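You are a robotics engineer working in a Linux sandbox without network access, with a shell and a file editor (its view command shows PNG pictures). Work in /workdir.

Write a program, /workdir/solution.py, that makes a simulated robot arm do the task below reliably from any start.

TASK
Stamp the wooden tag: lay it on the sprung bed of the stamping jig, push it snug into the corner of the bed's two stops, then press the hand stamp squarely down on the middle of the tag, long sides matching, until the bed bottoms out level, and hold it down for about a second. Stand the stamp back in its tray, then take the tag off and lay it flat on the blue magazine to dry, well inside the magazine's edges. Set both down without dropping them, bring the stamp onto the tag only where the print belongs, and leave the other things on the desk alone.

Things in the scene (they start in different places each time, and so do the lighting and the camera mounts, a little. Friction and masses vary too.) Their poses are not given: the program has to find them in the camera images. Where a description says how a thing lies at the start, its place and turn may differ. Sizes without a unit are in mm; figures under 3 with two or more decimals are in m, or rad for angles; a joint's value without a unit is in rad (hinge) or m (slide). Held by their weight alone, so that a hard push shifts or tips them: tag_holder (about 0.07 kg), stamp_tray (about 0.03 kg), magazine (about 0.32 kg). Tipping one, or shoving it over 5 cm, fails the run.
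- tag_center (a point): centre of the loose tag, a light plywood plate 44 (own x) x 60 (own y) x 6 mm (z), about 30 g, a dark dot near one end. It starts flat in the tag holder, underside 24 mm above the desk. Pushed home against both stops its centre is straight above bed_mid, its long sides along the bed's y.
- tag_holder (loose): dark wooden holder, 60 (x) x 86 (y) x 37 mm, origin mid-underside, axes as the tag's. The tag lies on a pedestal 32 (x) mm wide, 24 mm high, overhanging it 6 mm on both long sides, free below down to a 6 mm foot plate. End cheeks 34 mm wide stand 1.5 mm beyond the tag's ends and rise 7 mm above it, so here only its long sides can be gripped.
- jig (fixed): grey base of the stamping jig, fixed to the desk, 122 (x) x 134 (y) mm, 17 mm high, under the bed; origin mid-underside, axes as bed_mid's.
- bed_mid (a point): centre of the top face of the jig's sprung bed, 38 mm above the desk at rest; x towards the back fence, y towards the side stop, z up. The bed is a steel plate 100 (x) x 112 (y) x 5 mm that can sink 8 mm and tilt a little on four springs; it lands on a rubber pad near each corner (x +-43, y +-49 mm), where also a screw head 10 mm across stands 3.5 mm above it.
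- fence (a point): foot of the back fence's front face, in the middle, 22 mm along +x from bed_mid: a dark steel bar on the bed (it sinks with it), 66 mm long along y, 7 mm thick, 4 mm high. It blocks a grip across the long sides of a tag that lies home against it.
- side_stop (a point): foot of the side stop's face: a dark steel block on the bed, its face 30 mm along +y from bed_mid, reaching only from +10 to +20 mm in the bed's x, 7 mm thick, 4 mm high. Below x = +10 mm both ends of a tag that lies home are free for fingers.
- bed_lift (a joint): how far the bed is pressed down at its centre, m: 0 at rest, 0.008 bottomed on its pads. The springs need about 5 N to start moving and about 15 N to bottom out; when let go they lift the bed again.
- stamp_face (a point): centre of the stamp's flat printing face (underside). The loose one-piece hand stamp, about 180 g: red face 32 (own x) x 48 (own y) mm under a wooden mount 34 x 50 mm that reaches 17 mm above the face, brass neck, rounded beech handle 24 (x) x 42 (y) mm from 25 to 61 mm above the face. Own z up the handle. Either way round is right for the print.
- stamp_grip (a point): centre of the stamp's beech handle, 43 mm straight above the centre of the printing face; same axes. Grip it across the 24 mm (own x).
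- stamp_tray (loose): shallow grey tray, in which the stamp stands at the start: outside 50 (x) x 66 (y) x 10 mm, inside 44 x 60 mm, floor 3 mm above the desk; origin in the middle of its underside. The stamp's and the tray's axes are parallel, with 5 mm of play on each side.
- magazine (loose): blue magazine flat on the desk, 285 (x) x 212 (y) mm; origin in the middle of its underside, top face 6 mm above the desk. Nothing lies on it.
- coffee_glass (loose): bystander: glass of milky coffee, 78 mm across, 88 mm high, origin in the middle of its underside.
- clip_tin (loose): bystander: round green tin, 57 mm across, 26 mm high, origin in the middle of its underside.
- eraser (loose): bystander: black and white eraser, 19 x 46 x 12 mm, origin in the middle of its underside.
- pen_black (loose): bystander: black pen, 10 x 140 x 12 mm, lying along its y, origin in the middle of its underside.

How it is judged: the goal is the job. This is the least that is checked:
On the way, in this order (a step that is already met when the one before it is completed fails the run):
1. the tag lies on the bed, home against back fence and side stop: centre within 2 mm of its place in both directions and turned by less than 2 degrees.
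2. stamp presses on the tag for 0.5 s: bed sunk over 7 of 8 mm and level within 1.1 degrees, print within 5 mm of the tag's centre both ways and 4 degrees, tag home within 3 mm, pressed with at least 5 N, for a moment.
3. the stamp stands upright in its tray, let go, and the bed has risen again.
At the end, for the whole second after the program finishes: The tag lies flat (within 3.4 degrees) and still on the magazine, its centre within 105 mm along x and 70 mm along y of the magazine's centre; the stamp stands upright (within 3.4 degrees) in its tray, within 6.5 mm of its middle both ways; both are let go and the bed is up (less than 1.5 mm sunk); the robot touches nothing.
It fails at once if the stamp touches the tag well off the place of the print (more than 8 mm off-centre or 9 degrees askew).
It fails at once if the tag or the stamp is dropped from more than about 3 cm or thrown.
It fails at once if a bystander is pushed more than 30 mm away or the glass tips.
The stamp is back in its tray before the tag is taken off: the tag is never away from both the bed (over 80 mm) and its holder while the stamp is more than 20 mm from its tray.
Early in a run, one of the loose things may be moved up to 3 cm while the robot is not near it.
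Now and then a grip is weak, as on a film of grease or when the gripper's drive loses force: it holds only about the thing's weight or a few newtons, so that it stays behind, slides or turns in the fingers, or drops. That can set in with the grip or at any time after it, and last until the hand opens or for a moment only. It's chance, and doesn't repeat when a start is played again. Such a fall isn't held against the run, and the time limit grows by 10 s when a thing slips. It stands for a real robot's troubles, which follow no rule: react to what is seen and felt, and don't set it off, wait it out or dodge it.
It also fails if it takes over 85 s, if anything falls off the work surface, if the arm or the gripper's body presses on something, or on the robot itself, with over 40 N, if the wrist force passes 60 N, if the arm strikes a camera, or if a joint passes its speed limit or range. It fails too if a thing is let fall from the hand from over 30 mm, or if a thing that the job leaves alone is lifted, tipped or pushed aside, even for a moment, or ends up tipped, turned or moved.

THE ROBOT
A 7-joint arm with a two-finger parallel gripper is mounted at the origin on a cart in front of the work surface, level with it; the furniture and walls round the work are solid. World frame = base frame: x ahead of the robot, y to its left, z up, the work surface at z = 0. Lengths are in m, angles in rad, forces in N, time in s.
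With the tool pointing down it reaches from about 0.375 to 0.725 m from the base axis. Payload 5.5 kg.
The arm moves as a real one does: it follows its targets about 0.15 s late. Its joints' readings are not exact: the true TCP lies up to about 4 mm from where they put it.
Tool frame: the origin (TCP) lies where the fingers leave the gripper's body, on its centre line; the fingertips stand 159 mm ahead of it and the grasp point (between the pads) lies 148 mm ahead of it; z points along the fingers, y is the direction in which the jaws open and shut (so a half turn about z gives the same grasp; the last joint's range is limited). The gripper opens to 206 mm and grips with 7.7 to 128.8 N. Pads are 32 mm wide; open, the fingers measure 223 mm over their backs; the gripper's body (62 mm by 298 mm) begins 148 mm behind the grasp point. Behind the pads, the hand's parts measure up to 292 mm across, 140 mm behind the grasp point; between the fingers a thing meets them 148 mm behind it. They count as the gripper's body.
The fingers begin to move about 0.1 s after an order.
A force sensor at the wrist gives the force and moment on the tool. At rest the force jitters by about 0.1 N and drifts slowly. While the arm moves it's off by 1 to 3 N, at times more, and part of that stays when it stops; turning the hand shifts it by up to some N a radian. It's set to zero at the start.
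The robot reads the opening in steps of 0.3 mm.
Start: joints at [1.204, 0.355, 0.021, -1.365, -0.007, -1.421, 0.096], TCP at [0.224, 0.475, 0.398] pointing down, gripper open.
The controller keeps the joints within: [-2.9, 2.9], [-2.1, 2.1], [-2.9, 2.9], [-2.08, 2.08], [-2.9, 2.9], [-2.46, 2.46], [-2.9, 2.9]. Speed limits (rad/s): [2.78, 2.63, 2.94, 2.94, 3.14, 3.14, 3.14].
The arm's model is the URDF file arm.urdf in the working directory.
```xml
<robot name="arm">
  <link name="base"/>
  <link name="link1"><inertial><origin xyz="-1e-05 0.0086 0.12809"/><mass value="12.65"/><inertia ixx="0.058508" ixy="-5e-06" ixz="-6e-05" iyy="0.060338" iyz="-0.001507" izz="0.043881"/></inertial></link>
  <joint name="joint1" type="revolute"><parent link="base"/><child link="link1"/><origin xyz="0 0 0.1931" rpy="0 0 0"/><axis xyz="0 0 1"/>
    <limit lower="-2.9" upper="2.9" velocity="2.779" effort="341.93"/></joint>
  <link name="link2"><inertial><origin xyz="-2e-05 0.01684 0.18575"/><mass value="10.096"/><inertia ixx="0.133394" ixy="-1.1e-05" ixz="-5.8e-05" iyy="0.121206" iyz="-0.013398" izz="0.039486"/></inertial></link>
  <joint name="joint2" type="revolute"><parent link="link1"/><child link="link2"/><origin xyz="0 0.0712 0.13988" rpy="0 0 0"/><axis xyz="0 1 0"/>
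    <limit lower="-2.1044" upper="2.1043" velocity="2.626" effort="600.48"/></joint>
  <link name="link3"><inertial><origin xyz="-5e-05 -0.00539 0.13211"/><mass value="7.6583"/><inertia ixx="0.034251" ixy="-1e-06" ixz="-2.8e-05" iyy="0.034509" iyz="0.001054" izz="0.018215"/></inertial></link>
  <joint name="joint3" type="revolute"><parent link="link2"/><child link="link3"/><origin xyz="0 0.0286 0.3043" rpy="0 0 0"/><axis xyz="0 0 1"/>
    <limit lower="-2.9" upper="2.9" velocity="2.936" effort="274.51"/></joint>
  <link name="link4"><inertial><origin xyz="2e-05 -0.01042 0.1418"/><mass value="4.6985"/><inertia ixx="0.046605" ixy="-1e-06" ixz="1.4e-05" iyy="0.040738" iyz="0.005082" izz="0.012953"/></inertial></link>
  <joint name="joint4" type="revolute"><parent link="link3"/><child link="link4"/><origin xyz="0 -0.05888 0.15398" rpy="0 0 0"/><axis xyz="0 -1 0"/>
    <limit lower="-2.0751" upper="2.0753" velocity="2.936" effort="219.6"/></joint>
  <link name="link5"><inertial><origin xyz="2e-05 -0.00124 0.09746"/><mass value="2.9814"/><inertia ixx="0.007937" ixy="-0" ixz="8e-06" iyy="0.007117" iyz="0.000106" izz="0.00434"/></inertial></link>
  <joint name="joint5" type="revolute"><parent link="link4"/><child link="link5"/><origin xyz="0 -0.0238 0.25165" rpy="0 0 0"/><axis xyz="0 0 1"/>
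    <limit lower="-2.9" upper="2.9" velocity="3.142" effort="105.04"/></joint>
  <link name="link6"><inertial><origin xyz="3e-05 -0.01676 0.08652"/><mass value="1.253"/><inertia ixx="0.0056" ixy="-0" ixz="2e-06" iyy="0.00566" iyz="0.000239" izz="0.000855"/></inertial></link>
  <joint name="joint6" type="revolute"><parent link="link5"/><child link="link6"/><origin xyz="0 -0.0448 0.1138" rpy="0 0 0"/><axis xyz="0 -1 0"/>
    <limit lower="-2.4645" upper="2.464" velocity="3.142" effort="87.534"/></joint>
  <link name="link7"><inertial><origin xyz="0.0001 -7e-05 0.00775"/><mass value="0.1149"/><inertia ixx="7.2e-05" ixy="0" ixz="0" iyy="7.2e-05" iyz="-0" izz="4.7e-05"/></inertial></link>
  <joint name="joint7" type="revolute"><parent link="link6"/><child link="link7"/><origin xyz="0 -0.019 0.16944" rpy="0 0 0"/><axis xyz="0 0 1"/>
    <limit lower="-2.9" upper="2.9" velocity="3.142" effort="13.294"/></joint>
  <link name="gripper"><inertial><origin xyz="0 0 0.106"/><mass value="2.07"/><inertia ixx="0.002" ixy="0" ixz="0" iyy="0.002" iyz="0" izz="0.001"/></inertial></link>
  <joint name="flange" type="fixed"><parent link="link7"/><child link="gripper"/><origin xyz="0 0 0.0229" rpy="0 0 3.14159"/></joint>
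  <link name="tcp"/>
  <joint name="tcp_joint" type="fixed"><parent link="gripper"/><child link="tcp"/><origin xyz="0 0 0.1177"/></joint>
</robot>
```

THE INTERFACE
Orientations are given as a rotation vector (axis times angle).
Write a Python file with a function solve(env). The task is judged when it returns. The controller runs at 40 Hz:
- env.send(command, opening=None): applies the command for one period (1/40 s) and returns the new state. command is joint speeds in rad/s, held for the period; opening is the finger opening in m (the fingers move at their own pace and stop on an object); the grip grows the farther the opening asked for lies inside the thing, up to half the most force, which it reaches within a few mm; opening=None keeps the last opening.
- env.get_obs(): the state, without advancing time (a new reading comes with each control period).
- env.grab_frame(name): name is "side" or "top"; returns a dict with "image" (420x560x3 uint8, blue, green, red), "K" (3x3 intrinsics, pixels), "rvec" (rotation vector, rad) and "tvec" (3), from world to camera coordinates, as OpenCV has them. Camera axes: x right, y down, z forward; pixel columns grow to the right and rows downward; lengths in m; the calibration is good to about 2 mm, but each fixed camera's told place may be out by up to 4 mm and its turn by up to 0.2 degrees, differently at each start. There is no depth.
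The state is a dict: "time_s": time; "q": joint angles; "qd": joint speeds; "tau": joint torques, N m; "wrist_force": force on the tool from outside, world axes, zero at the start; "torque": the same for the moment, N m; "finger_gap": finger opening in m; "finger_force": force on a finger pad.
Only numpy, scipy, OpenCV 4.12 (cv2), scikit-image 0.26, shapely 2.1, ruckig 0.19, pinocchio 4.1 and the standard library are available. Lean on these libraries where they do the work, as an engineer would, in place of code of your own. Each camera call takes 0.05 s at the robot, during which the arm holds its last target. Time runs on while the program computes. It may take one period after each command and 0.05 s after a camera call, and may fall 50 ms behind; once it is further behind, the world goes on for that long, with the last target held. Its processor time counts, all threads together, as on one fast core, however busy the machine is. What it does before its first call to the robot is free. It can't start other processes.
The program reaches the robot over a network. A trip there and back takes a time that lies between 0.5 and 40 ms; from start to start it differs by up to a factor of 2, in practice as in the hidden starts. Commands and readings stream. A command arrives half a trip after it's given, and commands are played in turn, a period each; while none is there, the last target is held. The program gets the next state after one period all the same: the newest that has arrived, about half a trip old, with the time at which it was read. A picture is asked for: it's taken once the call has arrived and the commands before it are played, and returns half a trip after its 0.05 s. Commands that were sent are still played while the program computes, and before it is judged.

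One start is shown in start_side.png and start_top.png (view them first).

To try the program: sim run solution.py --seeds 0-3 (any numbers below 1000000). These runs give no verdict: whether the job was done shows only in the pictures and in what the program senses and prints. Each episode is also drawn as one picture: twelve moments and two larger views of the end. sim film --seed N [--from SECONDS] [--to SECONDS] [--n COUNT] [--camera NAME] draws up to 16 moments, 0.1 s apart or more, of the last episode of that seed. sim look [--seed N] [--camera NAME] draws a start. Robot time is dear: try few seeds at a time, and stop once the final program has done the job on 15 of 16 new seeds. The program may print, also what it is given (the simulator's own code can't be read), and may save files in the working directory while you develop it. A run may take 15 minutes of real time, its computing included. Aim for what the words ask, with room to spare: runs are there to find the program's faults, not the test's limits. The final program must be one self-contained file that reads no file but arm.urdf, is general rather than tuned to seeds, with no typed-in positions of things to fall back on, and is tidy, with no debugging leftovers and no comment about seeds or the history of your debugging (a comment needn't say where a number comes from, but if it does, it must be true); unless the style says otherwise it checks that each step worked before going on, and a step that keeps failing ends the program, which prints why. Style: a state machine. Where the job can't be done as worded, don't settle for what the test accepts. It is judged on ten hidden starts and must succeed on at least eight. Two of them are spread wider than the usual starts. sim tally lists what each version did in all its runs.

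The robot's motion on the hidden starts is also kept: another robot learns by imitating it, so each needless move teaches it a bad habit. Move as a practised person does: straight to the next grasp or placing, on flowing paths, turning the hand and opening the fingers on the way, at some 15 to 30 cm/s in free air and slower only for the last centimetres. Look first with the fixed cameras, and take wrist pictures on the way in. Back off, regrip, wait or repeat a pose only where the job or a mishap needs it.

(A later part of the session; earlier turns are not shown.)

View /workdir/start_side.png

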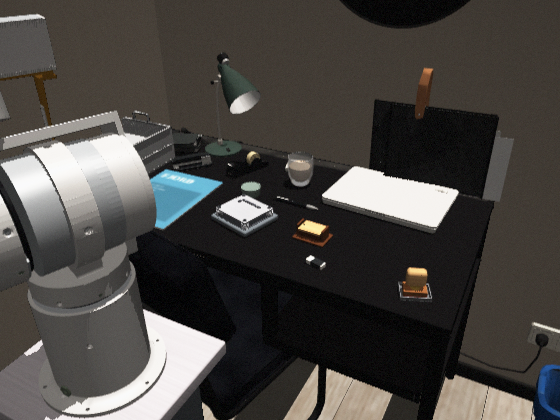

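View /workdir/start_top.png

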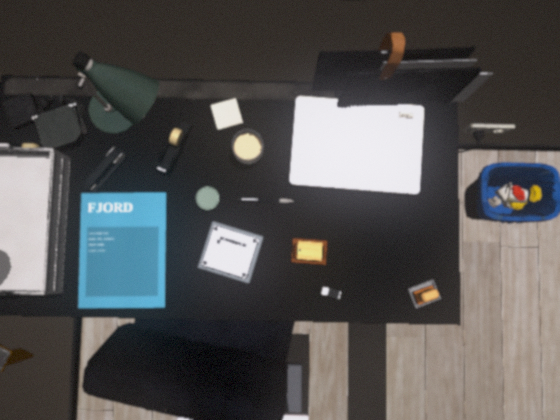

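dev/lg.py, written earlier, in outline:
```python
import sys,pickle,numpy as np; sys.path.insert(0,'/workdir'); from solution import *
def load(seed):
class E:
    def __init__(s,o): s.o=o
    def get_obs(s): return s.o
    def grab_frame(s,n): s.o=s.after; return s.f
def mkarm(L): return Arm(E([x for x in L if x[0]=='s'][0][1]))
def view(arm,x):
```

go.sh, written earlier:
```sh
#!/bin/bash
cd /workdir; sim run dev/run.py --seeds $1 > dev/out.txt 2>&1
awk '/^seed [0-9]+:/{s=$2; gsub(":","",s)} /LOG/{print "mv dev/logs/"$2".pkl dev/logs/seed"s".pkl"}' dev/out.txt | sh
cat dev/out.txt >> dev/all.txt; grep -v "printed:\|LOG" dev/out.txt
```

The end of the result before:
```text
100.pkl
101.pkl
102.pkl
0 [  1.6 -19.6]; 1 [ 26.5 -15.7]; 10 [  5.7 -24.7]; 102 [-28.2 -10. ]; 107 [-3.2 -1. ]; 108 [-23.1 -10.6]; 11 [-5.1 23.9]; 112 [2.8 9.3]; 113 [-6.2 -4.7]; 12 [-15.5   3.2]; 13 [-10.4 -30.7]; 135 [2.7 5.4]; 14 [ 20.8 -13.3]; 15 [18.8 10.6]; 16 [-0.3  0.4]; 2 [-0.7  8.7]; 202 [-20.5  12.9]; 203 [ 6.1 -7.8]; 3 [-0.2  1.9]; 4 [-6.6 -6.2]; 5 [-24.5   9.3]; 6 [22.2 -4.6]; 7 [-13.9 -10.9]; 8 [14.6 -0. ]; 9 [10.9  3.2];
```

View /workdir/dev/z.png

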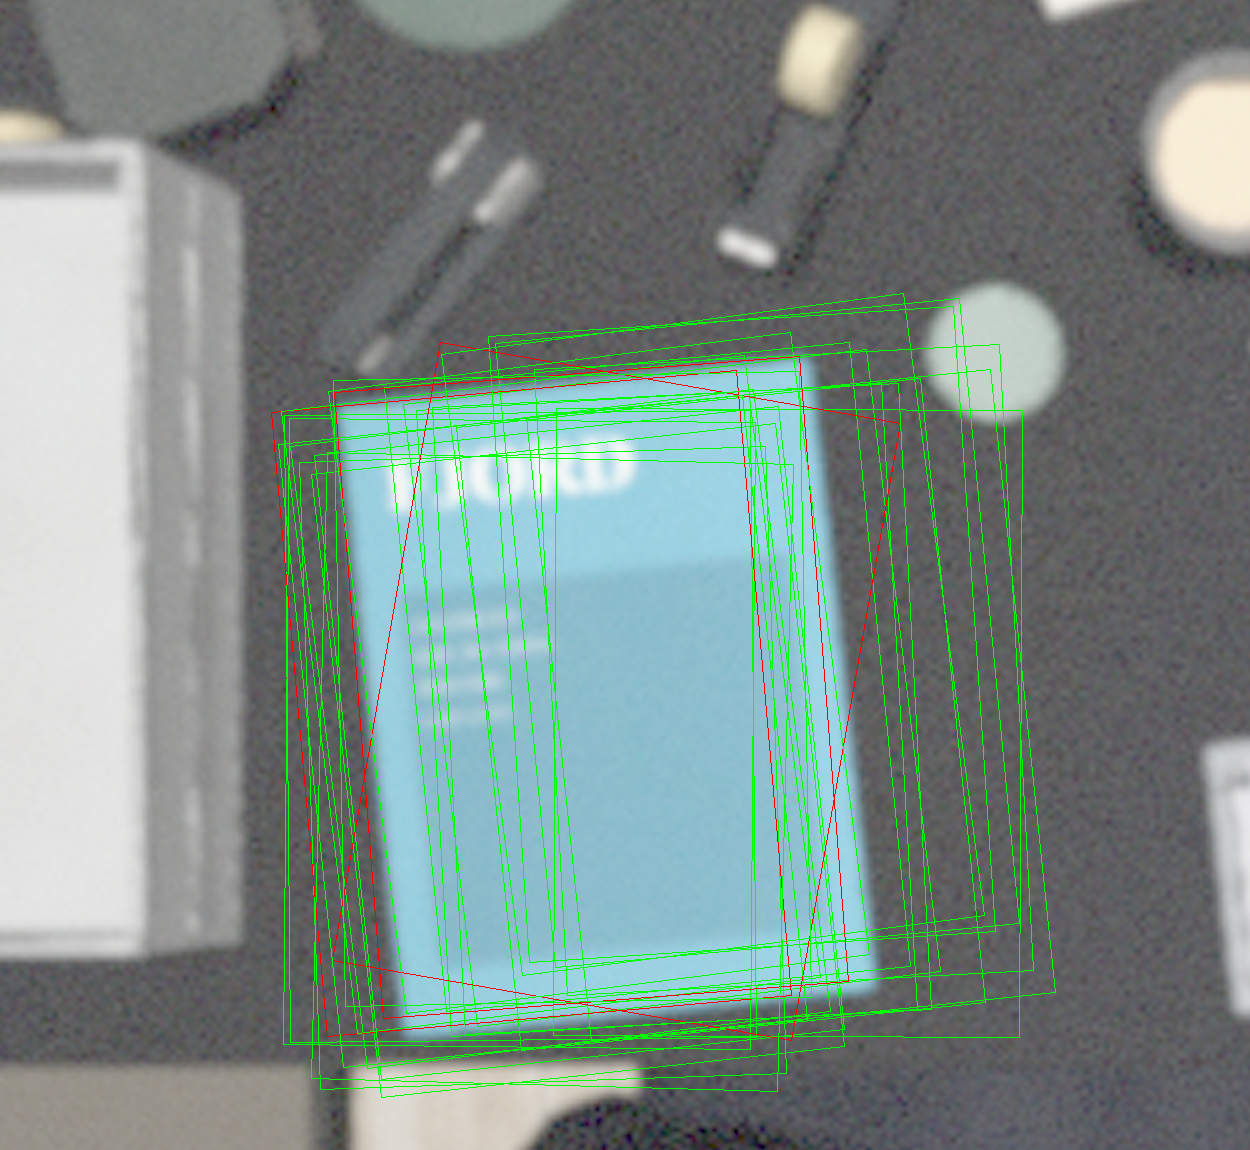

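```bash
cd /workdir && md5sum solution.py && sim run solution.py --seeds 210-213 2>&1 | tee dev/final.txt | grep -v "printed:"
```

```text
6e4f789f9cf4a93f76895f37df3355df  solution.py
seed 210: ran (39.76 s, 0.17 s of it while the program computed)
  peaks (forces smoothed over 0.04 s; joint_speed as a share of its limit): {'wrist_N': 27.45, 'joint_speed': 0.42}
      0.0 s  survey
      0.1 s  pick_tag
      4.3 s  lay_tag
      6.8 s  push_home
     10.5 s  pick_stamp
     12.8 s    tag seen (-0.5, 0.7) mm and -3.1 deg from home
     12.9 s    tag seen (-1.0, 0.5) mm and -2.3 deg from home
     12.9 s    stamp seen (0.8, -2.0) mm from the tray's middle
     12.9 s    the tag is not seen lying home
     12.9 s  find_tag
     12.9 s    tag seen (-0.5, 0.7) mm and -3.1 deg from home
     12.9 s  push_home
     16.9 s  pick_stamp
     19.1 s    tag seen (-2.2, 1.0) mm and -3.9 deg from home
     19.2 s    tag seen (-1.8, 1.1) mm and -3.1 deg from home
     19.2 s    stamp seen (0.8, -2.0) mm from the tray's middle
     19.2 s    the tag is not seen lying home
     19.2 s  find_tag
     19.2 s    tag seen (-2.2, 1.0) mm and -3.9 deg from home
     19.2 s  push_home
     23.3 s  pick_stamp
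     25.6 s    tag seen (-3.0, 1.0) mm and -3.9 deg from home
     25.6 s    tag seen (-3.0, 1.1) mm and -3.1 deg from home
     25.6 s    stamp seen (0.8, -2.0) mm from the tray's middle
     25.6 s    the tag is not seen lying home
     25.6 s  find_tag
     25.6 s    tag seen (-3.0, 1.0) mm and -3.9 deg from home
     25.6 s  push_home
     29.7 s  pick_stamp
     32.0 s    tag seen (-3.3, 1.1) mm and -3.9 deg from home
     32.1 s    tag seen (-3.0, 1.1) mm and -3.1 deg from home
     32.1 s    stamp seen (0.8, -2.0) mm from the tray's middle
     32.1 s    the tag is not seen lying home
     32.1 s  find_tag
     32.1 s    tag seen (-3.3, 1.1) mm and -3.9 deg from home
     32.1 s  push_home
     36.1 s  pick_stamp
     38.4 s    tag seen (-4.0, 1.2) mm and -3.9 deg from home
     38.5 s    tag seen (-3.5, 1.7) mm and -3.9 deg from home
     38.5 s    stamp seen (0.8, -2.0) mm from the tray's middle
     38.5 s    the tag is not seen lying home
    gave up: pick_stamp failed 5 times: the tag is not seen lying home
seed 211: ran (48.62 s, 0.17 s of it while the program computed)
  peaks (forces smoothed over 0.04 s; joint_speed as a share of its limit): {'wrist_N': 26.93, 'joint_speed': 0.42}
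      0.0 s  survey
      0.1 s  pick_tag
      4.5 s  lay_tag
      7.4 s  push_home
     11.7 s  pick_stamp
     14.8 s    tag seen (-1.2, 1.5) mm and -3.1 deg from home
     14.8 s    tag seen (-1.0, 1.7) mm and -2.9 deg from home
     14.8 s    stamp seen (-0.6, -1.0) mm from the tray's middle
     14.8 s    the tag is not seen lying home
     14.8 s  find_tag
     14.9 s    tag seen (-1.2, 1.5) mm and -3.1 deg from home
     14.9 s  push_home
     19.8 s  pick_stamp
     22.9 s    tag seen (-2.8, 1.6) mm and -3.9 deg from home
     22.9 s    tag seen (-2.1, 2.1) mm and -3.1 deg from home
     22.9 s    stamp seen (-0.6, -1.0) mm from the tray's middle
     22.9 s    the tag is not seen lying home
     22.9 s  find_tag
     23.0 s    tag seen (-2.7, 1.6) mm and -3.9 deg from home
     23.0 s  push_home
     28.0 s  pick_stamp
     31.1 s    tag seen (-3.3, 1.7) mm and -3.9 deg from home
     31.1 s    tag seen (-3.1, 2.0) mm and -3.1 deg from home
     31.1 s    stamp seen (-0.6, -1.0) mm from the tray's middle
     31.1 s    the tag is not seen lying home
     31.1 s  find_tag
     31.2 s    tag seen (-3.3, 1.7) mm and -3.9 deg from home
     31.2 s  push_home
     36.1 s  pick_stamp
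     39.2 s    tag seen (-3.6, 1.7) mm and -3.9 deg from home
     39.2 s    tag seen (-3.6, 2.5) mm and -3.9 deg from home
     39.2 s    stamp seen (-0.6, -1.0) mm from the tray's middle
     39.2 s    the tag is not seen lying home
     39.2 s  find_tag
     39.3 s    tag seen (-3.7, 1.8) mm and -3.9 deg from home
     39.3 s  push_home
     44.2 s  pick_stamp
     47.3 s    tag seen (-3.7, 1.8) mm and -3.9 deg from home
     47.3 s    tag seen (-3.5, 2.6) mm and -3.9 deg from home
     47.3 s    stamp seen (-0.6, -1.0) mm from the tray's middle
     47.3 s    the tag is not seen lying home
    gave up: pick_stamp failed 5 times: the tag is not seen lying home
seed 212: ran (40.71 s, 0.17 s of it while the program computed)
  peaks (forces smoothed over 0.04 s; joint_speed as a share of its limit): {'wrist_N': 20.72, 'joint_speed': 0.58}
      0.0 s  survey
      0.1 s  pick_tag
      4.2 s  lay_tag
      7.1 s  push_home
     11.1 s  pick_stamp
     13.2 s    tag seen (-2.7, 0.1) mm and -1.0 deg from home
     13.3 s    tag seen (-2.5, -0.1) mm and -1.0 deg from home
     13.3 s    stamp seen (-0.9, -1.0) mm from the tray's middle
     13.3 s    the tag is not seen lying home
     13.3 s  find_tag
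     13.4 s    tag seen (-2.7, -0.1) mm and -1.6 deg from home
     13.4 s  push_home
     17.5 s  pick_stamp
     19.7 s    tag seen (-3.5, 0.6) mm and -2.1 deg from home
     19.8 s    tag seen (-3.5, 0.5) mm and -2.4 deg from home
     19.8 s    stamp seen (-0.9, -1.0) mm from the tray's middle
     19.8 s    the tag is not seen lying home
     19.8 s  find_tag
     19.9 s    tag seen (-3.6, 0.8) mm and -2.9 deg from home
     19.9 s  push_home
     24.0 s  pick_stamp
     26.1 s    tag seen (-4.4, 1.3) mm and -3.9 deg from home
     26.2 s    tag seen (-4.5, 1.1) mm and -3.9 deg from home
     26.2 s    stamp seen (-0.9, -1.0) mm from the tray's middle
     26.2 s    the tag is not seen lying home
     26.2 s  find_tag
     26.3 s    tag seen (-3.7, 1.2) mm and -3.1 deg from home
     26.3 s  push_home
     30.8 s  pick_stamp
     33.0 s    tag seen (-4.4, 1.1) mm and -3.6 deg from home
     33.0 s    tag seen (-4.5, 1.2) mm and -3.9 deg from home
     33.0 s    stamp seen (-0.9, -1.0) mm from the tray's middle
     33.0 s    the tag is not seen lying home
     33.0 s  find_tag
     33.1 s    tag seen (-4.4, 1.1) mm and -3.7 deg from home
     33.1 s  push_home
     37.2 s  pick_stamp
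     39.4 s    tag seen (-3.7, 1.1) mm and -1.5 deg from home
     39.4 s    tag seen (-4.5, 1.2) mm and -3.6 deg from home
     39.4 s    stamp seen (-0.9, -1.0) mm from the tray's middle
     39.4 s    the tag is not seen lying home
    gave up: pick_stamp failed 5 times: the tag is not seen lying home
seed 213: ran (32.63 s, 0.2 s of it while the program computed)
  peaks (forces smoothed over 0.04 s; joint_speed as a share of its limit): {'wrist_N': 23.92, 'joint_speed': 0.68}
      0.0 s  survey
      0.1 s  pick_tag
      4.7 s  lay_tag
      7.3 s  push_home
     11.5 s  pick_stamp
     13.9 s    tag seen (0.1, -0.1) mm and -0.3 deg from home
     14.2 s  press
     19.0 s    pressed with 26 N, 13.9 mm deep
     19.8 s    the stamp has lost its hold in the fingers
     19.8 s  pick_stamp
     20.5 s  return_stamp
     24.1 s  check_magazine
     24.2 s  pick_tag
     26.9 s    stamp seen (-0.2, -2.0) mm from the tray's middle
     27.3 s  set_out_tag
     30.5 s  withdraw
     31.3 s    tag seen (-39.6, 1.8) mm from the magazine's middle
     31.3 s  done
seed 210 drawn, picture: /workdir/pics/film_108_210.png
seed 211 drawn, picture: /workdir/pics/film_108_211.png
seed 212 drawn, picture: /workdir/pics/film_108_212.png
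seed 213 drawn, picture: /workdir/pics/film_108_213.png
4 run
```

```bash
cd /workdir && cat > dev/inject.py <<'EOF'
S.TRIES=1
EOF
bash dev/go.sh 210-212 | grep -v "survey\|pick_tag"; python3 dev/lg.py 210 7.6 11.3 2 jig; cat dev/pics.py
```

```text
seed 210: ran (29.8 s, 0.44 s of it while the program computed)
  peaks (forces smoothed over 0.04 s; joint_speed as a share of its limit): {'wrist_N': 22.85, 'joint_speed': 0.62}
      4.3 s  lay_tag
      6.8 s  push_home
     10.6 s  pick_stamp
     12.9 s    tag seen (-0.5, 0.7) mm and -3.1 deg from home
     12.9 s    tag seen (-0.7, 0.5) mm and -1.6 deg from home
     13.2 s  press
     17.8 s    pressed with 24 N, 7.8 mm deep
     18.3 s  return_stamp
     21.8 s  check_magazine
     24.1 s    stamp seen (0.1, -2.3) mm from the tray's middle
     24.4 s  set_out_tag
     27.6 s  withdraw
     28.5 s    tag seen (34.8, -2.7) mm from the magazine's middle
     28.5 s  done
seed 211: ran (16.17 s, 0.18 s of it while the program computed)
  peaks (forces smoothed over 0.04 s; joint_speed as a share of its limit): {'wrist_N': 24.79, 'joint_speed': 0.42}
      4.5 s  lay_tag
      7.4 s  push_home
     11.7 s  pick_stamp
     14.8 s    tag seen (-1.1, 1.5) mm and -3.1 deg from home
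     14.9 s    tag seen (-1.0, 1.6) mm and -2.9 deg from home
     14.9 s    stamp seen (-0.6, -1.0) mm from the tray's middle
     14.9 s    the tag is not seen lying home
    gave up: pick_stamp failed 1 times: the tag is not seen lying home
seed 212: ran (14.58 s, 0.17 s of it while the program computed)
  peaks (forces smoothed over 0.04 s; joint_speed as a share of its limit): {'wrist_N': 20.57, 'joint_speed': 0.58}
      4.2 s  lay_tag
      7.1 s  push_home
     11.1 s  pick_stamp
     13.2 s    tag seen (-2.7, 0.1) mm and -1.0 deg from home
     13.3 s    tag seen (-2.5, -0.1) mm and -1.0 deg from home
     13.3 s    stamp seen (-0.9, -1.0) mm from the tray's middle
     13.3 s    the tag is not seen lying home
    gave up: pick_stamp failed 1 times: the tag is not seen lying home
seed 210 drawn, picture: /workdir/pics/film_111_210.png
seed 211 drawn, picture: /workdir/pics/film_111_211.png
seed 212 drawn, picture: /workdir/pics/film_111_212.png
3 run
7.650 cmd [-30.  -23.7  52.8] act [-21.3 -12.8  54.1] -15.0 F [-0.1  0.6 -0.6] gap 50.1 0
7.700 cmd [-31.9 -26.2  52.8] act [-24.4 -15.3  53.9] -19.0 F [-0.5  0.3 -0.2] gap 50.1 0
7.750 cmd [-33.6 -28.5  52.8] act [-27.  -18.1  53.7] -23.0 F [-0.3  1.1  0.1] gap 50.1 0
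7.800 cmd [-35.1 -30.5  52.8] act [-29.1 -20.8  53.7] -27.1 F [-0.1  0.1 -0.1] gap 50.1 0
7.850 cmd [-36.3 -32.1  52.8] act [-31.  -23.5  53.7] -30.9 F [-0.6 -0.5 -0.2] gap 50.1 0
7.900 cmd [-37.2 -33.3  52.2] act [-32.7 -25.8  53.7] -34.3 F [-0.1 -0.1 -0.7] gap 50.1 0
7.950 cmd [-37.8 -34.2  50.8] act [-34.  -27.9  53.8] -37.2 F [-0.2 -0.  -0.1] gap 50.1 0
8.000 cmd [-38.2 -34.7  48.6] act [-35.  -29.6  53.5] -39.6 F [ 0.3 -0.9  1. ] gap 50.1 0
8.050 cmd [-38.3 -34.9  46.3] act [-35.5 -30.8  52.9] -41.5 F [ 0.8 -0.4  0.6] gap 50.1 0
8.100 cmd [-38.3 -34.9  44.6] act [-35.6 -31.7  52. ] -42.8 F [ 0.3 -0.8 -0.3] gap 50.1 0
8.150 cmd [-38.3 -34.9  43.6] act [-35.6 -32.3  51. ] -43.6 F [-0.1 -0.4  0.4] gap 50.1 0
8.200 cmd [-38.3 -34.9  42.6] act [-35.3 -32.8  50.1] -44.1 F [ 0.2 -0.6  0. ] gap 50.1 0
8.250 cmd [-38.3 -34.9  41.6] act [-35.3 -33.2  49. ] -44.3 F [-0.  -0.3  0.2] gap 50.1 0
8.300 cmd [-38.3 -34.9  40.7] act [-35.6 -33.7  47.6] -44.5 F [0.3 0.  0.5] gap 50.1 0
8.350 cmd [-38.3 -34.9  39.9] act [-36.1 -34.1  45.9] -44.6 F [ 0.2 -0.1 -0. ] gap 50.1 0
8.400 cmd [-38.3 -34.9  39.8] act [-36.5 -34.5  44.3] -44.7 F [-0.2 -0.  -0.1] gap 50.1 0
8.450 cmd [-38.3 -34.9  39.8] act [-36.9 -34.9  42.7] -44.8 F [ 0.1 -0.5  0. ] gap 50.1 0
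8.500 cmd [-38.1 -34.7  39.8] act [-37.4 -35.1  41.6] -44.8 F [ 0.2 -0.6 -0.3] gap 50.1 0
8.550 cmd [-36.8 -33.4  39.8] act [-37.7 -35.1  40.8] -44.9 F [ 0.1 -0.5 -0.3] gap 50.1 0
8.600 cmd [-34.7 -31.7  39.8] act [-37.8 -35.   40.5] -45.0 F [ 0.1 -0.2  0.2] gap 50.1 0
8.650 cmd [-32.5 -29.9  39.8] act [-38.1 -34.9  39.9] -45.1 F [-0.1 -0.7  0.4] gap 50.1 0
8.700 cmd [-30.2 -28.2  39.8] act [-37.9 -34.7  39.3] -45.2 F [-1.3 -1.   0. ] gap 50.1 0
8.750 cmd [-28.  -26.7  39.8] act [-36.  -34.3  38.9] -45.3 F [-1.3 -0.8 -0. ] gap 50.1 0
8.800 cmd [-25.7 -25.7  39.8] act [-32.9 -33.2  38.9] -45.3 F [-0.1 -1.1 -0.1] gap 50.1 0
8.850 cmd [-23.5 -25.   39.8] act [-29.8 -31.4  39.3] -45.3 F [-0.8 -0.1 -0.3] gap 50.1 0
8.900 cmd [-21.7 -24.4  39.8] act [-26.8 -29.5  39.7] -45.2 F [-0.3  0.4 -0.1] gap 50.1 0
8.950 cmd [-20.2 -24.   39.8] act [-23.8 -27.8  40. ] -45.2 F [0.1 0.2 0.3] gap 50.1 0
9.000 cmd [-19.  -23.8  39.8] act [-21.4 -26.3  40.1] -45.1 F [0.1 0.1 0.2] gap 50.1 0
9.050 cmd [-18.1 -23.5  39.8] act [-19.6 -25.3  40.1] -45.0 F [ 0.4 -0.3  0. ] gap 50.1 0
9.100 cmd [-17.3 -23.4  39.8] act [-18.5 -24.5  40.1] -45.0 F [ 0.5 -0.1  0. ] gap 50.1 0
9.150 cmd [-16.6 -23.3  39.8] act [-17.7 -23.9  39.9] -45.0 F [ 0.3 -0.1  0.1] gap 50.1 0
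9.200 cmd [-16.1 -23.2  39.8] act [-17.2 -23.7  39.9] -45.0 F [ 0.1 -0.3  0. ] gap 50.1 0
9.250 cmd [-15.6 -23.2  39.8] act [-16.7 -23.5  39.9] -45.0 F [ 0.2 -0.3  0. ] gap 50.1 0
9.300 cmd [-15.1 -23.1  39.8] act [-16.2 -23.4  39.9] -45.0 F [-0.  -0.4  0.2] gap 50.1 0
9.350 cmd [-14.6 -23.1  39.8] act [-15.6 -23.4  40. ] -45.0 F [-0.3 -0.3 -0.1] gap 50.1 0
9.400 cmd [-14.1 -23.1  39.8] act [-15.1 -23.3  40.1] -45.0 F [-0.1 -0.4 -0.2] gap 50.1 0
9.450 cmd [-13.6 -23.1  39.8] act [-14.6 -23.3  40.2] -45.0 F [ 0.1 -0.3 -0. ] gap 50.1 0
9.500 cmd [-13.1 -23.   39.8] act [-14.1 -23.2  40.2] -45.0 F [-0.1 -0.5 -0.3] gap 50.1 0
9.550 cmd [-12.6 -23.   39.8] act [-13.6 -23.2  40.2] -45.0 F [-0.6 -1.  -0.3] gap 50.1 0
9.600 cmd [-12.1 -23.   39.8] act [-13.1 -23.2  40.2] -45.0 F [-1.3 -1.1  0. ] gap 50.1 1
9.650 cmd [-11.6 -23.   39.8] act [-12.8 -23.2  40.2] -45.0 F [-2.2 -1.7  0.2] gap 50.1 1
9.700 cmd [-11.1 -23.   39.8] act [-12.5 -23.2  40.1] -45.0 F [-3.3 -2.3  0.7] gap 50.1 2
9.750 cmd [-12.  -23.1  39.8] act [-12.3 -23.2  40. ] -45.0 F [-4.7 -3.2  1.4] gap 50.1 2
9.800 cmd [-12.4 -22.9  39.8] act [-12.1 -23.2  40. ] -45.0 F [-6.1 -3.7  2.3] gap 50.1 3
9.850 cmd [-12.4 -22.4  39.8] act [-12.  -23.2  40. ] -45.0 F [-6.6 -4.2  2. ] gap 50.1 3
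9.900 cmd [-12.4 -21.9  39.8] act [-12.  -23.2  39.9] -45.0 F [-6.4 -4.2  2.3] gap 50.1 3
9.950 cmd [-12.4 -21.4  39.8] act [-12.  -23.1  39.9] -45.0 F [-6.6 -5.1  2.2] gap 50.1 3
10.000 cmd [-12.4 -20.9  39.8] act [-12.  -22.8  39.9] -45.0 F [-7.7 -6.1  2.4] gap 50.1 4
10.050 cmd [-12.4 -20.4  39.8] act [-12.  -22.4  39.9] -45.0 F [-9.  -7.3  3.3] gap 50.1 5
10.100 cmd [-12.4 -19.9  39.8] act [-11.9 -22.   39.9] -45.0 F [-11.1  -9.2   4.4] gap 50.1 6
10.150 cmd [-12.4 -19.4  39.8] act [-11.8 -21.7  39.9] -45.0 F [-12.7 -11.2   4.8] gap 50.1 6
10.200 cmd [-12.4 -18.9  39.8] act [-11.8 -21.3  39.9] -45.0 F [-14.1 -11.7   5.2] gap 50.1 7
10.250 cmd [-12.4 -18.4  39.8] act [-12.  -21.   39.8] -45.0 F [-13.5 -11.9   5.2] gap 50.1 7
10.300 cmd [-12.4 -17.9  39.8] act [-12.1 -20.7  39.8] -45.0 F [-13.4 -11.9   5.3] gap 50.1 7
10.350 cmd [-12.4 -17.4  39.8] act [-12.3 -20.4  39.7] -45.1 F [-13.5 -13.5   5.5] gap 50.1 7
10.400 cmd [-12.4 -16.9  39.8] act [-12.4 -20.   39.6] -45.1 F [-12.5 -14.8   5.4] gap 50.1 8
10.450 cmd [-12.4 -16.4  39.8] act [-12.5 -19.7  39.6] -45.1 F [-12.2 -17.4   5.5] gap 50.1 9
10.500 cmd [-12.5 -18.6  39.8] act [-12.6 -19.5  39.5] -45.2 F [-11.  -18.4   5.4] gap 50.1 10
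    pic top 10.525 10.575
    ## pick_stamp
10.600 cmd [-12.6 -19.7  39.8] act [-12.4 -19.2  39.6] -45.2 F [ 1.1 -3.4 -0.6] gap 52.1 2
10.650 cmd [-12.8 -19.9  39.8] act [-12.4 -19.2  39.6] -45.2 F [-0.3 -1.2  0.3] gap 58.2 0
10.700 cmd [-13.6 -20.7  39.8] act [-12.4 -19.2  39.6] -45.1 F [-0.2 -1.1  0.1] gap 60.7 0
10.750 cmd [-14.6 -21.7  39.8] act [-12.4 -19.2  39.6] -45.0 F [ 0.  -0.8  0.3] gap 61.5 0
10.800 cmd [-15.3 -22.4  40.2] act [-12.8 -19.2  39.3] -44.9 F [-0.1 -0.6  0.4] gap 61.8 0
10.850 cmd [-15.6 -22.7  41.4] act [-13.4 -19.3  38.9] -44.9 F [ 0.1 -0.2  0.1] gap 62.0 0
10.900 cmd [-15.6 -22.7  44.2] act [-14.5 -19.6  38.8] -44.8 F [ 0.1  0.  -0.3] gap 62.0 0
10.950 cmd [-15.6 -22.7  49. ] act [-15.6 -20.3  39.3] -44.8 F [-1.1 -0.6 -1. ] gap 62.0 0
11.000 cmd [-15.5 -23.   55.4] act [-15.1 -21.2  41.1] -44.9 F [ 1.5 -1.3 -0.7] gap 62.0 0
11.050 cmd [-15.3 -24.1  62.9] act [-15.9 -21.9  44. ] -44.9 F [ 1.3 -1.3 -1.1] gap 62.0 0
11.100 cmd [-14.8 -26.7  70.8] act [-18.2 -22.4  48.5] -44.9 F [-0.7 -1.2 -2.1] gap 62.0 0
11.150 cmd [-13.8 -31.2  78.5] act [-19.3 -23.2  55.1] -44.8 F [-1.  -0.4 -1.8] gap 62.0 0
11.200 cmd [-12.5 -37.7  85.4] act [-18.2 -24.9  63. ] -44.6 F [-0.8 -0.2 -0.7] gap 60.1 0
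11.250 cmd [-10.8 -46.2  90.9] act [-16.1 -28.   71.6] -44.2 F [-0.7  1.6  0.6] gap 52.9 0
from lg import *
L=load(sys.argv[1]); arm=mkarm(L); a,b=float(sys.argv[2]),float(sys.argv[3]); ims=[]; name=sys.argv[4] if len(sys.argv)>4 else None
for x in L:
    if x[0]=='f' and a<x[3]['time_s']<b and x[5]:
        v=view(arm,x); H=v.robot[0][1]; it=[v.robot[0]]
        if x[7]: it.append((SHAPES[x[7]],H@x[8]))
        it+=[(SHAPES[k],T) for k,T in x[5].items() if k!=x[7] and k not in('glass','magazine')]
        c=x[5][name][:3,3]+[0,0,.02] if name in x[5] else H[:3,3]-[0,0,.02]
        im=draw(v,it,c,(90,90),6); cv2.putText(im,'%s %.1f'%(x[1],x[3]['time_s']),(5,20),0,.7,(0,255,255),2); ims.append(im)
        print(x[1],x[4]['time_s'],x[3]['time_s'])
while len(ims)%3: ims.append(ims[0]*0)
cv2.imwrite('/workdir/pics/a.png',np.vstack([np.hstack(ims[i:i+3]) for i in range(0,min(len(ims),12),3)]))
```

```bash
cd /workdir && python3 dev/lg.py 211 9.9 12.3 2 jig; echo; python3 dev/lg.py 212 9.3 11.7 2 jig; cat > dev/home.py <<'EOF'
import sys; sys.path.insert(0,'/workdir/dev')
from lg import *
rows=[]
for sd in sys.argv[1:]:
    L=load(sd); arm=mkarm(L)
    i=[i for i,x in enumerate(L) if x[0]=='m' and x[2]=='pick_stamp'][0]; k=[k for k,x in enumerate(L) if x[0]=='m' and 'tag seen' in x[2]][0]
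    a=[x for x in L[:i] if x[0]=='f'][-1]; b=[x for x in L[:k] if x[0]=='f' and x[1]=='top'][-1]; c=[x for x in L[:k] if x[0]=='f' and x[1]=='side'][-1]
    r=[]
    for x in (b,c):
        v=view(arm,x); J=x[5]['jig']; r.append(draw(v,[],J[:3,3]+[0,0,.04],(64,48),9))
    v=view(arm,b); r.append(draw(v,[(SHAPES['jig'],b[5]['jig']),(SHAPES['tag'],b[5]['jig']@frame(z=BED_TOP))],J[:3,3]+[0,0,.04],(64,48),9))
    rows.append(np.hstack(r))
cv2.imwrite('/workdir/dev/z.png',np.vstack(rows))
EOF
python3 dev/home.py 210 211 212
```

View /workdir/dev/z.png

```text
9.933 cmd [-13.9 -24.1  39.8] act [-14.9 -24.   40.1] -45.0 F [-0.2 -0.4  0. ] gap 50.1 0
9.983 cmd [-13.4 -24.   39.8] act [-14.3 -24.   40.2] -45.0 F [-0.2 -0.3  0.1] gap 50.1 0
10.033 cmd [-12.9 -24.   39.8] act [-13.8 -24.   40.2] -45.0 F [-0.2 -0.3  0.1] gap 50.1 0
10.083 cmd [-12.4 -24.   39.8] act [-13.3 -23.9  40.3] -45.0 F [-0.4 -0.3 -0. ] gap 50.1 0
10.133 cmd [-11.9 -24.   39.8] act [-12.7 -23.9  40.3] -45.0 F [-0.3 -0.4 -0.1] gap 50.1 0
10.183 cmd [-11.4 -24.   39.8] act [-12.2 -23.9  40.3] -45.0 F [-0.3 -0.1  0.1] gap 50.1 0
10.233 cmd [-10.9 -24.   39.8] act [-11.7 -23.9  40.2] -45.0 F [-0.2 -0.1  0.3] gap 50.1 0
10.283 cmd [-10.4 -24.   39.8] act [-11.2 -23.8  40.2] -45.0 F [-0.4 -0.3  0. ] gap 50.1 0
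10.333 cmd [ -9.9 -24.   39.8] act [-10.7 -23.8  40.2] -45.0 F [-0.6 -0.7  0.3] gap 50.1 0
10.383 cmd [ -9.4 -24.   39.8] act [-10.3 -23.8  40.2] -45.0 F [-1.2 -1.1  0.3] gap 50.1 1
10.433 cmd [ -8.9 -24.   39.8] act [-10.  -23.8  40.1] -45.0 F [-2.2 -1.5  0.7] gap 50.1 1
10.483 cmd [ -8.4 -24.   39.8] act [ -9.7 -23.8  40.1] -45.0 F [-3.4 -2.1  1.3] gap 50.1 2
10.533 cmd [ -9.2 -23.9  39.8] act [ -9.5 -23.8  40. ] -45.0 F [-4.9 -2.5  2.1] gap 50.1 2
10.583 cmd [ -9.6 -23.6  39.8] act [ -9.4 -23.9  40. ] -45.0 F [-6.7 -2.6  2.7] gap 50.1 3
10.633 cmd [ -9.6 -23.1  39.8] act [ -9.4 -23.8  39.9] -45.0 F [-7.2 -2.6  2.6] gap 50.1 3
10.683 cmd [ -9.6 -22.6  39.8] act [ -9.4 -23.8  39.9] -45.0 F [-7.1 -3.6  2.9] gap 50.1 3
10.733 cmd [ -9.6 -22.1  39.8] act [ -9.3 -23.5  39.9] -45.0 F [-7.2 -4.9  3. ] gap 50.1 4
10.783 cmd [ -9.6 -21.6  39.8] act [ -9.3 -23.1  39.9] -45.0 F [-8.1 -6.1  3.2] gap 50.1 4
10.833 cmd [ -9.6 -21.1  39.8] act [ -9.3 -22.8  39.9] -45.0 F [-9.3 -7.8  4. ] gap 50.1 5
10.883 cmd [ -9.6 -20.6  39.8] act [ -9.2 -22.4  39.9] -45.0 F [-11.3  -9.8   4.8] gap 50.1 6
10.933 cmd [ -9.6 -20.1  39.8] act [ -9.2 -22.2  39.9] -45.0 F [-11.9 -10.3   5. ] gap 50.1 6
10.983 cmd [ -9.6 -19.6  39.8] act [ -9.3 -22.2  40. ] -45.0 F [-12.  -10.7   4.9] gap 50.1 6
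11.033 cmd [ -9.6 -19.1  39.8] act [ -9.2 -21.9  40. ] -45.0 F [-12.7 -11.2   5.1] gap 50.1 6
11.083 cmd [ -9.6 -18.6  39.8] act [ -9.2 -21.6  40. ] -45.1 F [-13.6 -12.    5.2] gap 50.1 7
11.133 cmd [ -9.6 -18.1  39.8] act [ -9.4 -21.3  40.1] -45.1 F [-14.  -11.9   5.1] gap 50.1 7
11.183 cmd [ -9.6 -17.6  39.8] act [ -9.5 -20.9  40. ] -45.1 F [-14.  -12.5   5.4] gap 50.1 7
11.233 cmd [ -9.6 -17.1  39.8] act [ -9.7 -20.5  39.9] -45.1 F [-14.5 -12.7   5.5] gap 50.1 8
11.283 cmd [ -9.6 -16.6  39.8] act [ -9.9 -20.1  39.8] -45.1 F [-15.1 -12.8   5.4] gap 50.1 8
11.333 cmd [ -9.6 -16.1  39.8] act [-10.1 -19.7  39.7] -45.1 F [-15.8 -12.8   5.7] gap 50.1 8
11.383 cmd [ -9.6 -15.6  39.8] act [-10.3 -19.3  39.6] -45.1 F [-15.8 -14.2   5.6] gap 50.1 8
11.433 cmd [ -9.6 -15.1  39.8] act [-10.4 -19.   39.5] -45.1 F [-15.4 -15.5   5.8] gap 50.1 8
11.483 cmd [ -9.6 -14.6  39.8] act [-10.4 -18.8  39.5] -45.1 F [-14.5 -15.1   5.7] gap 50.1 9
11.533 cmd [ -9.6 -14.1  39.8] act [-10.4 -18.6  39.5] -45.1 F [-14.4 -17.5   5.7] gap 50.1 9
11.583 cmd [ -9.6 -13.6  39.8] act [-10.4 -18.5  39.6] -45.1 F [-14.2 -18.6   5.6] gap 50.1 10
11.633 cmd [ -9.6 -13.1  39.8] act [-10.5 -18.4  39.6] -45.1 F [-13.9 -19.8   5.7] gap 50.1 10
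11.683 cmd [-10.5 -18.4  39.8] act [-10.5 -18.2  39.6] -45.1 F [-13.5 -20.7   5.9] gap 50.1 11
    pic top 11.6833 11.7333
    ## pick_stamp
11.783 cmd [-10.6 -18.5  39.8] act [-10.5 -18.   39.5] -45.1 F [-0.6 -0.2 -0. ] gap 55.4 0
11.833 cmd [-11.1 -19.   39.8] act [-10.5 -17.9  39.5] -45.0 F [-0.2  0.3 -0.2] gap 59.8 0
11.883 cmd [-12.  -19.9  39.8] act [-10.5 -18.   39.5] -44.9 F [-0.1  0.1  0.2] gap 61.2 0
11.933 cmd [-12.9 -20.8  39.9] act [-10.4 -18.   39.1] -44.8 F [ 0.5  0.4 -0.2] gap 61.8 0
11.983 cmd [-13.4 -21.3  40.6] act [-10.9 -18.5  38.8] -44.8 F [ 0.8 -0.  -0.1] gap 61.8 0
12.033 cmd [-13.5 -21.4  42.6] act [-12.  -19.2  38.7] -44.8 F [ 0.4  0.4 -0.6] gap 62.0 0
12.083 cmd [-13.5 -21.4  46.4] act [-13.5 -20.   39.1] -44.9 F [-0.6  0.7 -0.5] gap 62.0 0
12.133 cmd [-13.5 -21.5  52. ] act [-13.8 -21.   40.4] -44.9 F [-0.6 -0.1 -1.2] gap 62.0 0
12.183 cmd [-13.8 -22.   59.1] act [-13.3 -21.8  42.8] -45.0 F [ 1.2 -0.4 -1.4] gap 62.0 0
12.233 cmd [-14.7 -23.6  66.8] act [-15.  -22.3  46.4] -45.0 F [-0.3 -0.5 -1.3] gap 62.0 0
12.283 cmd [-16.4 -26.8  74.7] act [-16.8 -22.6  51.9] -45.0 F [-0.8  0.1 -1.1] gap 62.0 0

9.350 cmd [-16.4 -26.   39.8] act [-18.1 -27.8  40.2] -45.0 F [ 0.3 -0.  -0. ] gap 50.1 0
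9.400 cmd [-15.6 -25.9  39.8] act [-16.9 -27.   40.1] -45.0 F [ 0.3 -0.2  0.3] gap 50.1 0
9.450 cmd [-15.  -25.8  39.8] act [-16.1 -26.5  39.9] -45.0 F [-0.  -0.1  0.3] gap 50.1 0
9.500 cmd [-14.5 -25.7  39.8] act [-15.5 -26.1  39.9] -45.0 F [-0.  -0.5  0.2] gap 50.1 0
9.550 cmd [-14.  -25.6  39.8] act [-15.1 -26.   39.9] -45.0 F [-0.2 -0.3  0.2] gap 50.1 0
9.600 cmd [-13.5 -25.6  39.8] act [-14.6 -25.9  39.9] -45.0 F [0.  0.1 0.1] gap 50.1 0
9.650 cmd [-13.  -25.6  39.8] act [-14.1 -25.8  40. ] -45.0 F [-0.2  0.1 -0.2] gap 50.1 0
9.700 cmd [-12.5 -25.5  39.8] act [-13.5 -25.8  40.1] -45.0 F [ 0.  -0.1  0.2] gap 50.1 0
9.750 cmd [-12.  -25.5  39.8] act [-13.  -25.8  40.2] -45.0 F [-0.3 -0.4  0.1] gap 50.1 0
9.800 cmd [-11.5 -25.5  39.8] act [-12.5 -25.8  40.3] -45.0 F [-0.2 -0.5 -0.3] gap 50.1 0
9.850 cmd [-11.  -25.5  39.8] act [-12.  -25.7  40.3] -45.0 F [-0.1 -0.3 -0.1] gap 50.1 0
9.900 cmd [-10.5 -25.5  39.8] act [-11.4 -25.7  40.3] -45.0 F [-0.2 -0.2 -0.2] gap 50.1 0
9.950 cmd [-10.  -25.5  39.8] act [-10.9 -25.7  40.3] -45.0 F [-0.3 -0.4 -0.2] gap 50.1 0
10.000 cmd [ -9.5 -25.5  39.8] act [-10.4 -25.6  40.2] -45.0 F [-1.2 -0.9 -0.3] gap 50.1 1
10.050 cmd [ -9.  -25.5  39.8] act [-10.2 -25.6  40.2] -45.0 F [-2.4 -1.4  0.2] gap 50.1 1
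10.100 cmd [ -8.5 -25.5  39.8] act [-10.  -25.6  40.1] -45.0 F [-4.  -1.7  1. ] gap 50.1 2
10.150 cmd [-10.  -25.6  39.8] act [ -9.8 -25.6  40. ] -45.0 F [-5.7 -2.   2. ] gap 50.1 3
10.200 cmd [-10.  -25.1  39.8] act [ -9.7 -25.6  40. ] -45.0 F [-6.6 -2.2  2.6] gap 50.1 3
10.250 cmd [-10.  -24.6  39.8] act [ -9.7 -25.6  40. ] -45.0 F [-6.5 -2.2  2.6] gap 50.1 3
10.300 cmd [-10.  -24.1  39.8] act [ -9.7 -25.6  40. ] -45.0 F [-6.9 -2.7  2.6] gap 50.1 3
10.350 cmd [-10.  -23.6  39.8] act [ -9.7 -25.4  39.9] -45.0 F [-7.3 -3.9  2.9] gap 50.1 4
10.400 cmd [-10.  -23.1  39.8] act [ -9.6 -25.1  39.9] -45.0 F [-8.2 -5.4  3.2] gap 50.1 4
10.450 cmd [-10.  -22.6  39.8] act [ -9.5 -24.7  39.9] -45.0 F [-9.5 -6.8  3.7] gap 50.1 5
10.500 cmd [-10.  -22.1  39.8] act [ -9.5 -24.4  40. ] -45.0 F [-11.3  -8.9   4.6] gap 50.1 6
10.550 cmd [-10.  -21.6  39.8] act [ -9.4 -24.   39.9] -45.0 F [-12.5 -10.3   5. ] gap 50.1 7
10.600 cmd [-10.  -21.1  39.8] act [ -9.5 -23.7  39.8] -45.0 F [-12.6 -10.3   5. ] gap 50.1 7
10.650 cmd [-10.  -20.6  39.8] act [ -9.8 -23.3  39.7] -45.0 F [-12.  -10.3   4.9] gap 50.1 6
10.700 cmd [-10.  -20.1  39.8] act [-10.  -23.   39.6] -45.1 F [-12.  -10.8   5. ] gap 50.1 6
10.750 cmd [-10.  -19.6  39.8] act [-10.2 -22.6  39.5] -45.1 F [-12.2 -11.1   5.3] gap 50.1 6
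10.800 cmd [-10.  -19.1  39.8] act [-10.4 -22.1  39.3] -45.1 F [-12.7 -11.5   5.8] gap 50.1 7
10.850 cmd [-10.  -18.6  39.8] act [-10.6 -21.7  39.2] -45.1 F [-12.3 -13.5   5.4] gap 50.1 7
10.900 cmd [-10.  -18.1  39.8] act [-10.8 -21.3  39.1] -45.1 F [-10.4 -14.    5.5] gap 50.1 8
10.950 cmd [-10.  -17.6  39.8] act [-10.8 -21.1  39.1] -45.1 F [-10.1 -16.8   5.6] gap 50.1 9
11.000 cmd [-10.8 -21.1  39.8] act [-10.9 -20.9  39. ] -45.2 F [ -9.6 -18.1   5.7] gap 50.1 10
    pic top 11.0 11.0583
    ## pick_stamp
11.108 cmd [-10.9 -21.1  39.8] act [-10.9 -20.6  38.9] -45.2 F [-0.2 -0.8 -0.4] gap 56.5 0
11.158 cmd [-11.4 -21.6  39.8] act [-10.9 -20.6  38.9] -45.1 F [ 0.4 -0.3  0.1] gap 60.1 0
11.208 cmd [-12.3 -22.5  39.8] act [-11.  -20.6  38.7] -45.1 F [ 0.5 -0.2  0.2] gap 61.2 0
11.258 cmd [-13.2 -23.5  39.9] act [-11.  -20.6  38.4] -45.0 F [ 0.7 -0.1 -0.2] gap 61.8 0
11.308 cmd [-13.7 -24.   40.6] act [-11.5 -20.5  38.3] -44.9 F [ 0.6 -0.2 -0.3] gap 62.0 0
11.358 cmd [-13.8 -24.1  42.6] act [-12.5 -20.6  38.5] -44.8 F [ 0.2 -0.  -0.4] gap 62.0 0
11.408 cmd [-13.8 -24.1  46.4] act [-13.6 -21.   39.2] -44.8 F [-0.6  0.1 -1.2] gap 62.0 0
11.458 cmd [-13.8 -24.1  52.1] act [-13.6 -21.8  40.6] -44.8 F [-1.  -0.1 -1.5] gap 62.0 0
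11.508 cmd [-14.1 -24.6  59.1] act [-13.2 -22.6  42.9] -44.9 F [ 1.2 -1.  -1.4] gap 62.0 0
11.558 cmd [-14.8 -25.8  66.9] act [-15.  -23.2  46.5] -44.9 F [-0.2 -0.6 -1.4] gap 62.0 0
11.608 cmd [-16.1 -28.4  74.7] act [-16.8 -23.8  51.9] -44.7 F [-0.8 -0.3 -1.9] gap 62.0 0
11.658 cmd [-18.2 -32.3  82.1] act [-17.1 -24.8  59.2] -44.2 F [-0.7  0.1 -2. ] gap 62.0 0
```

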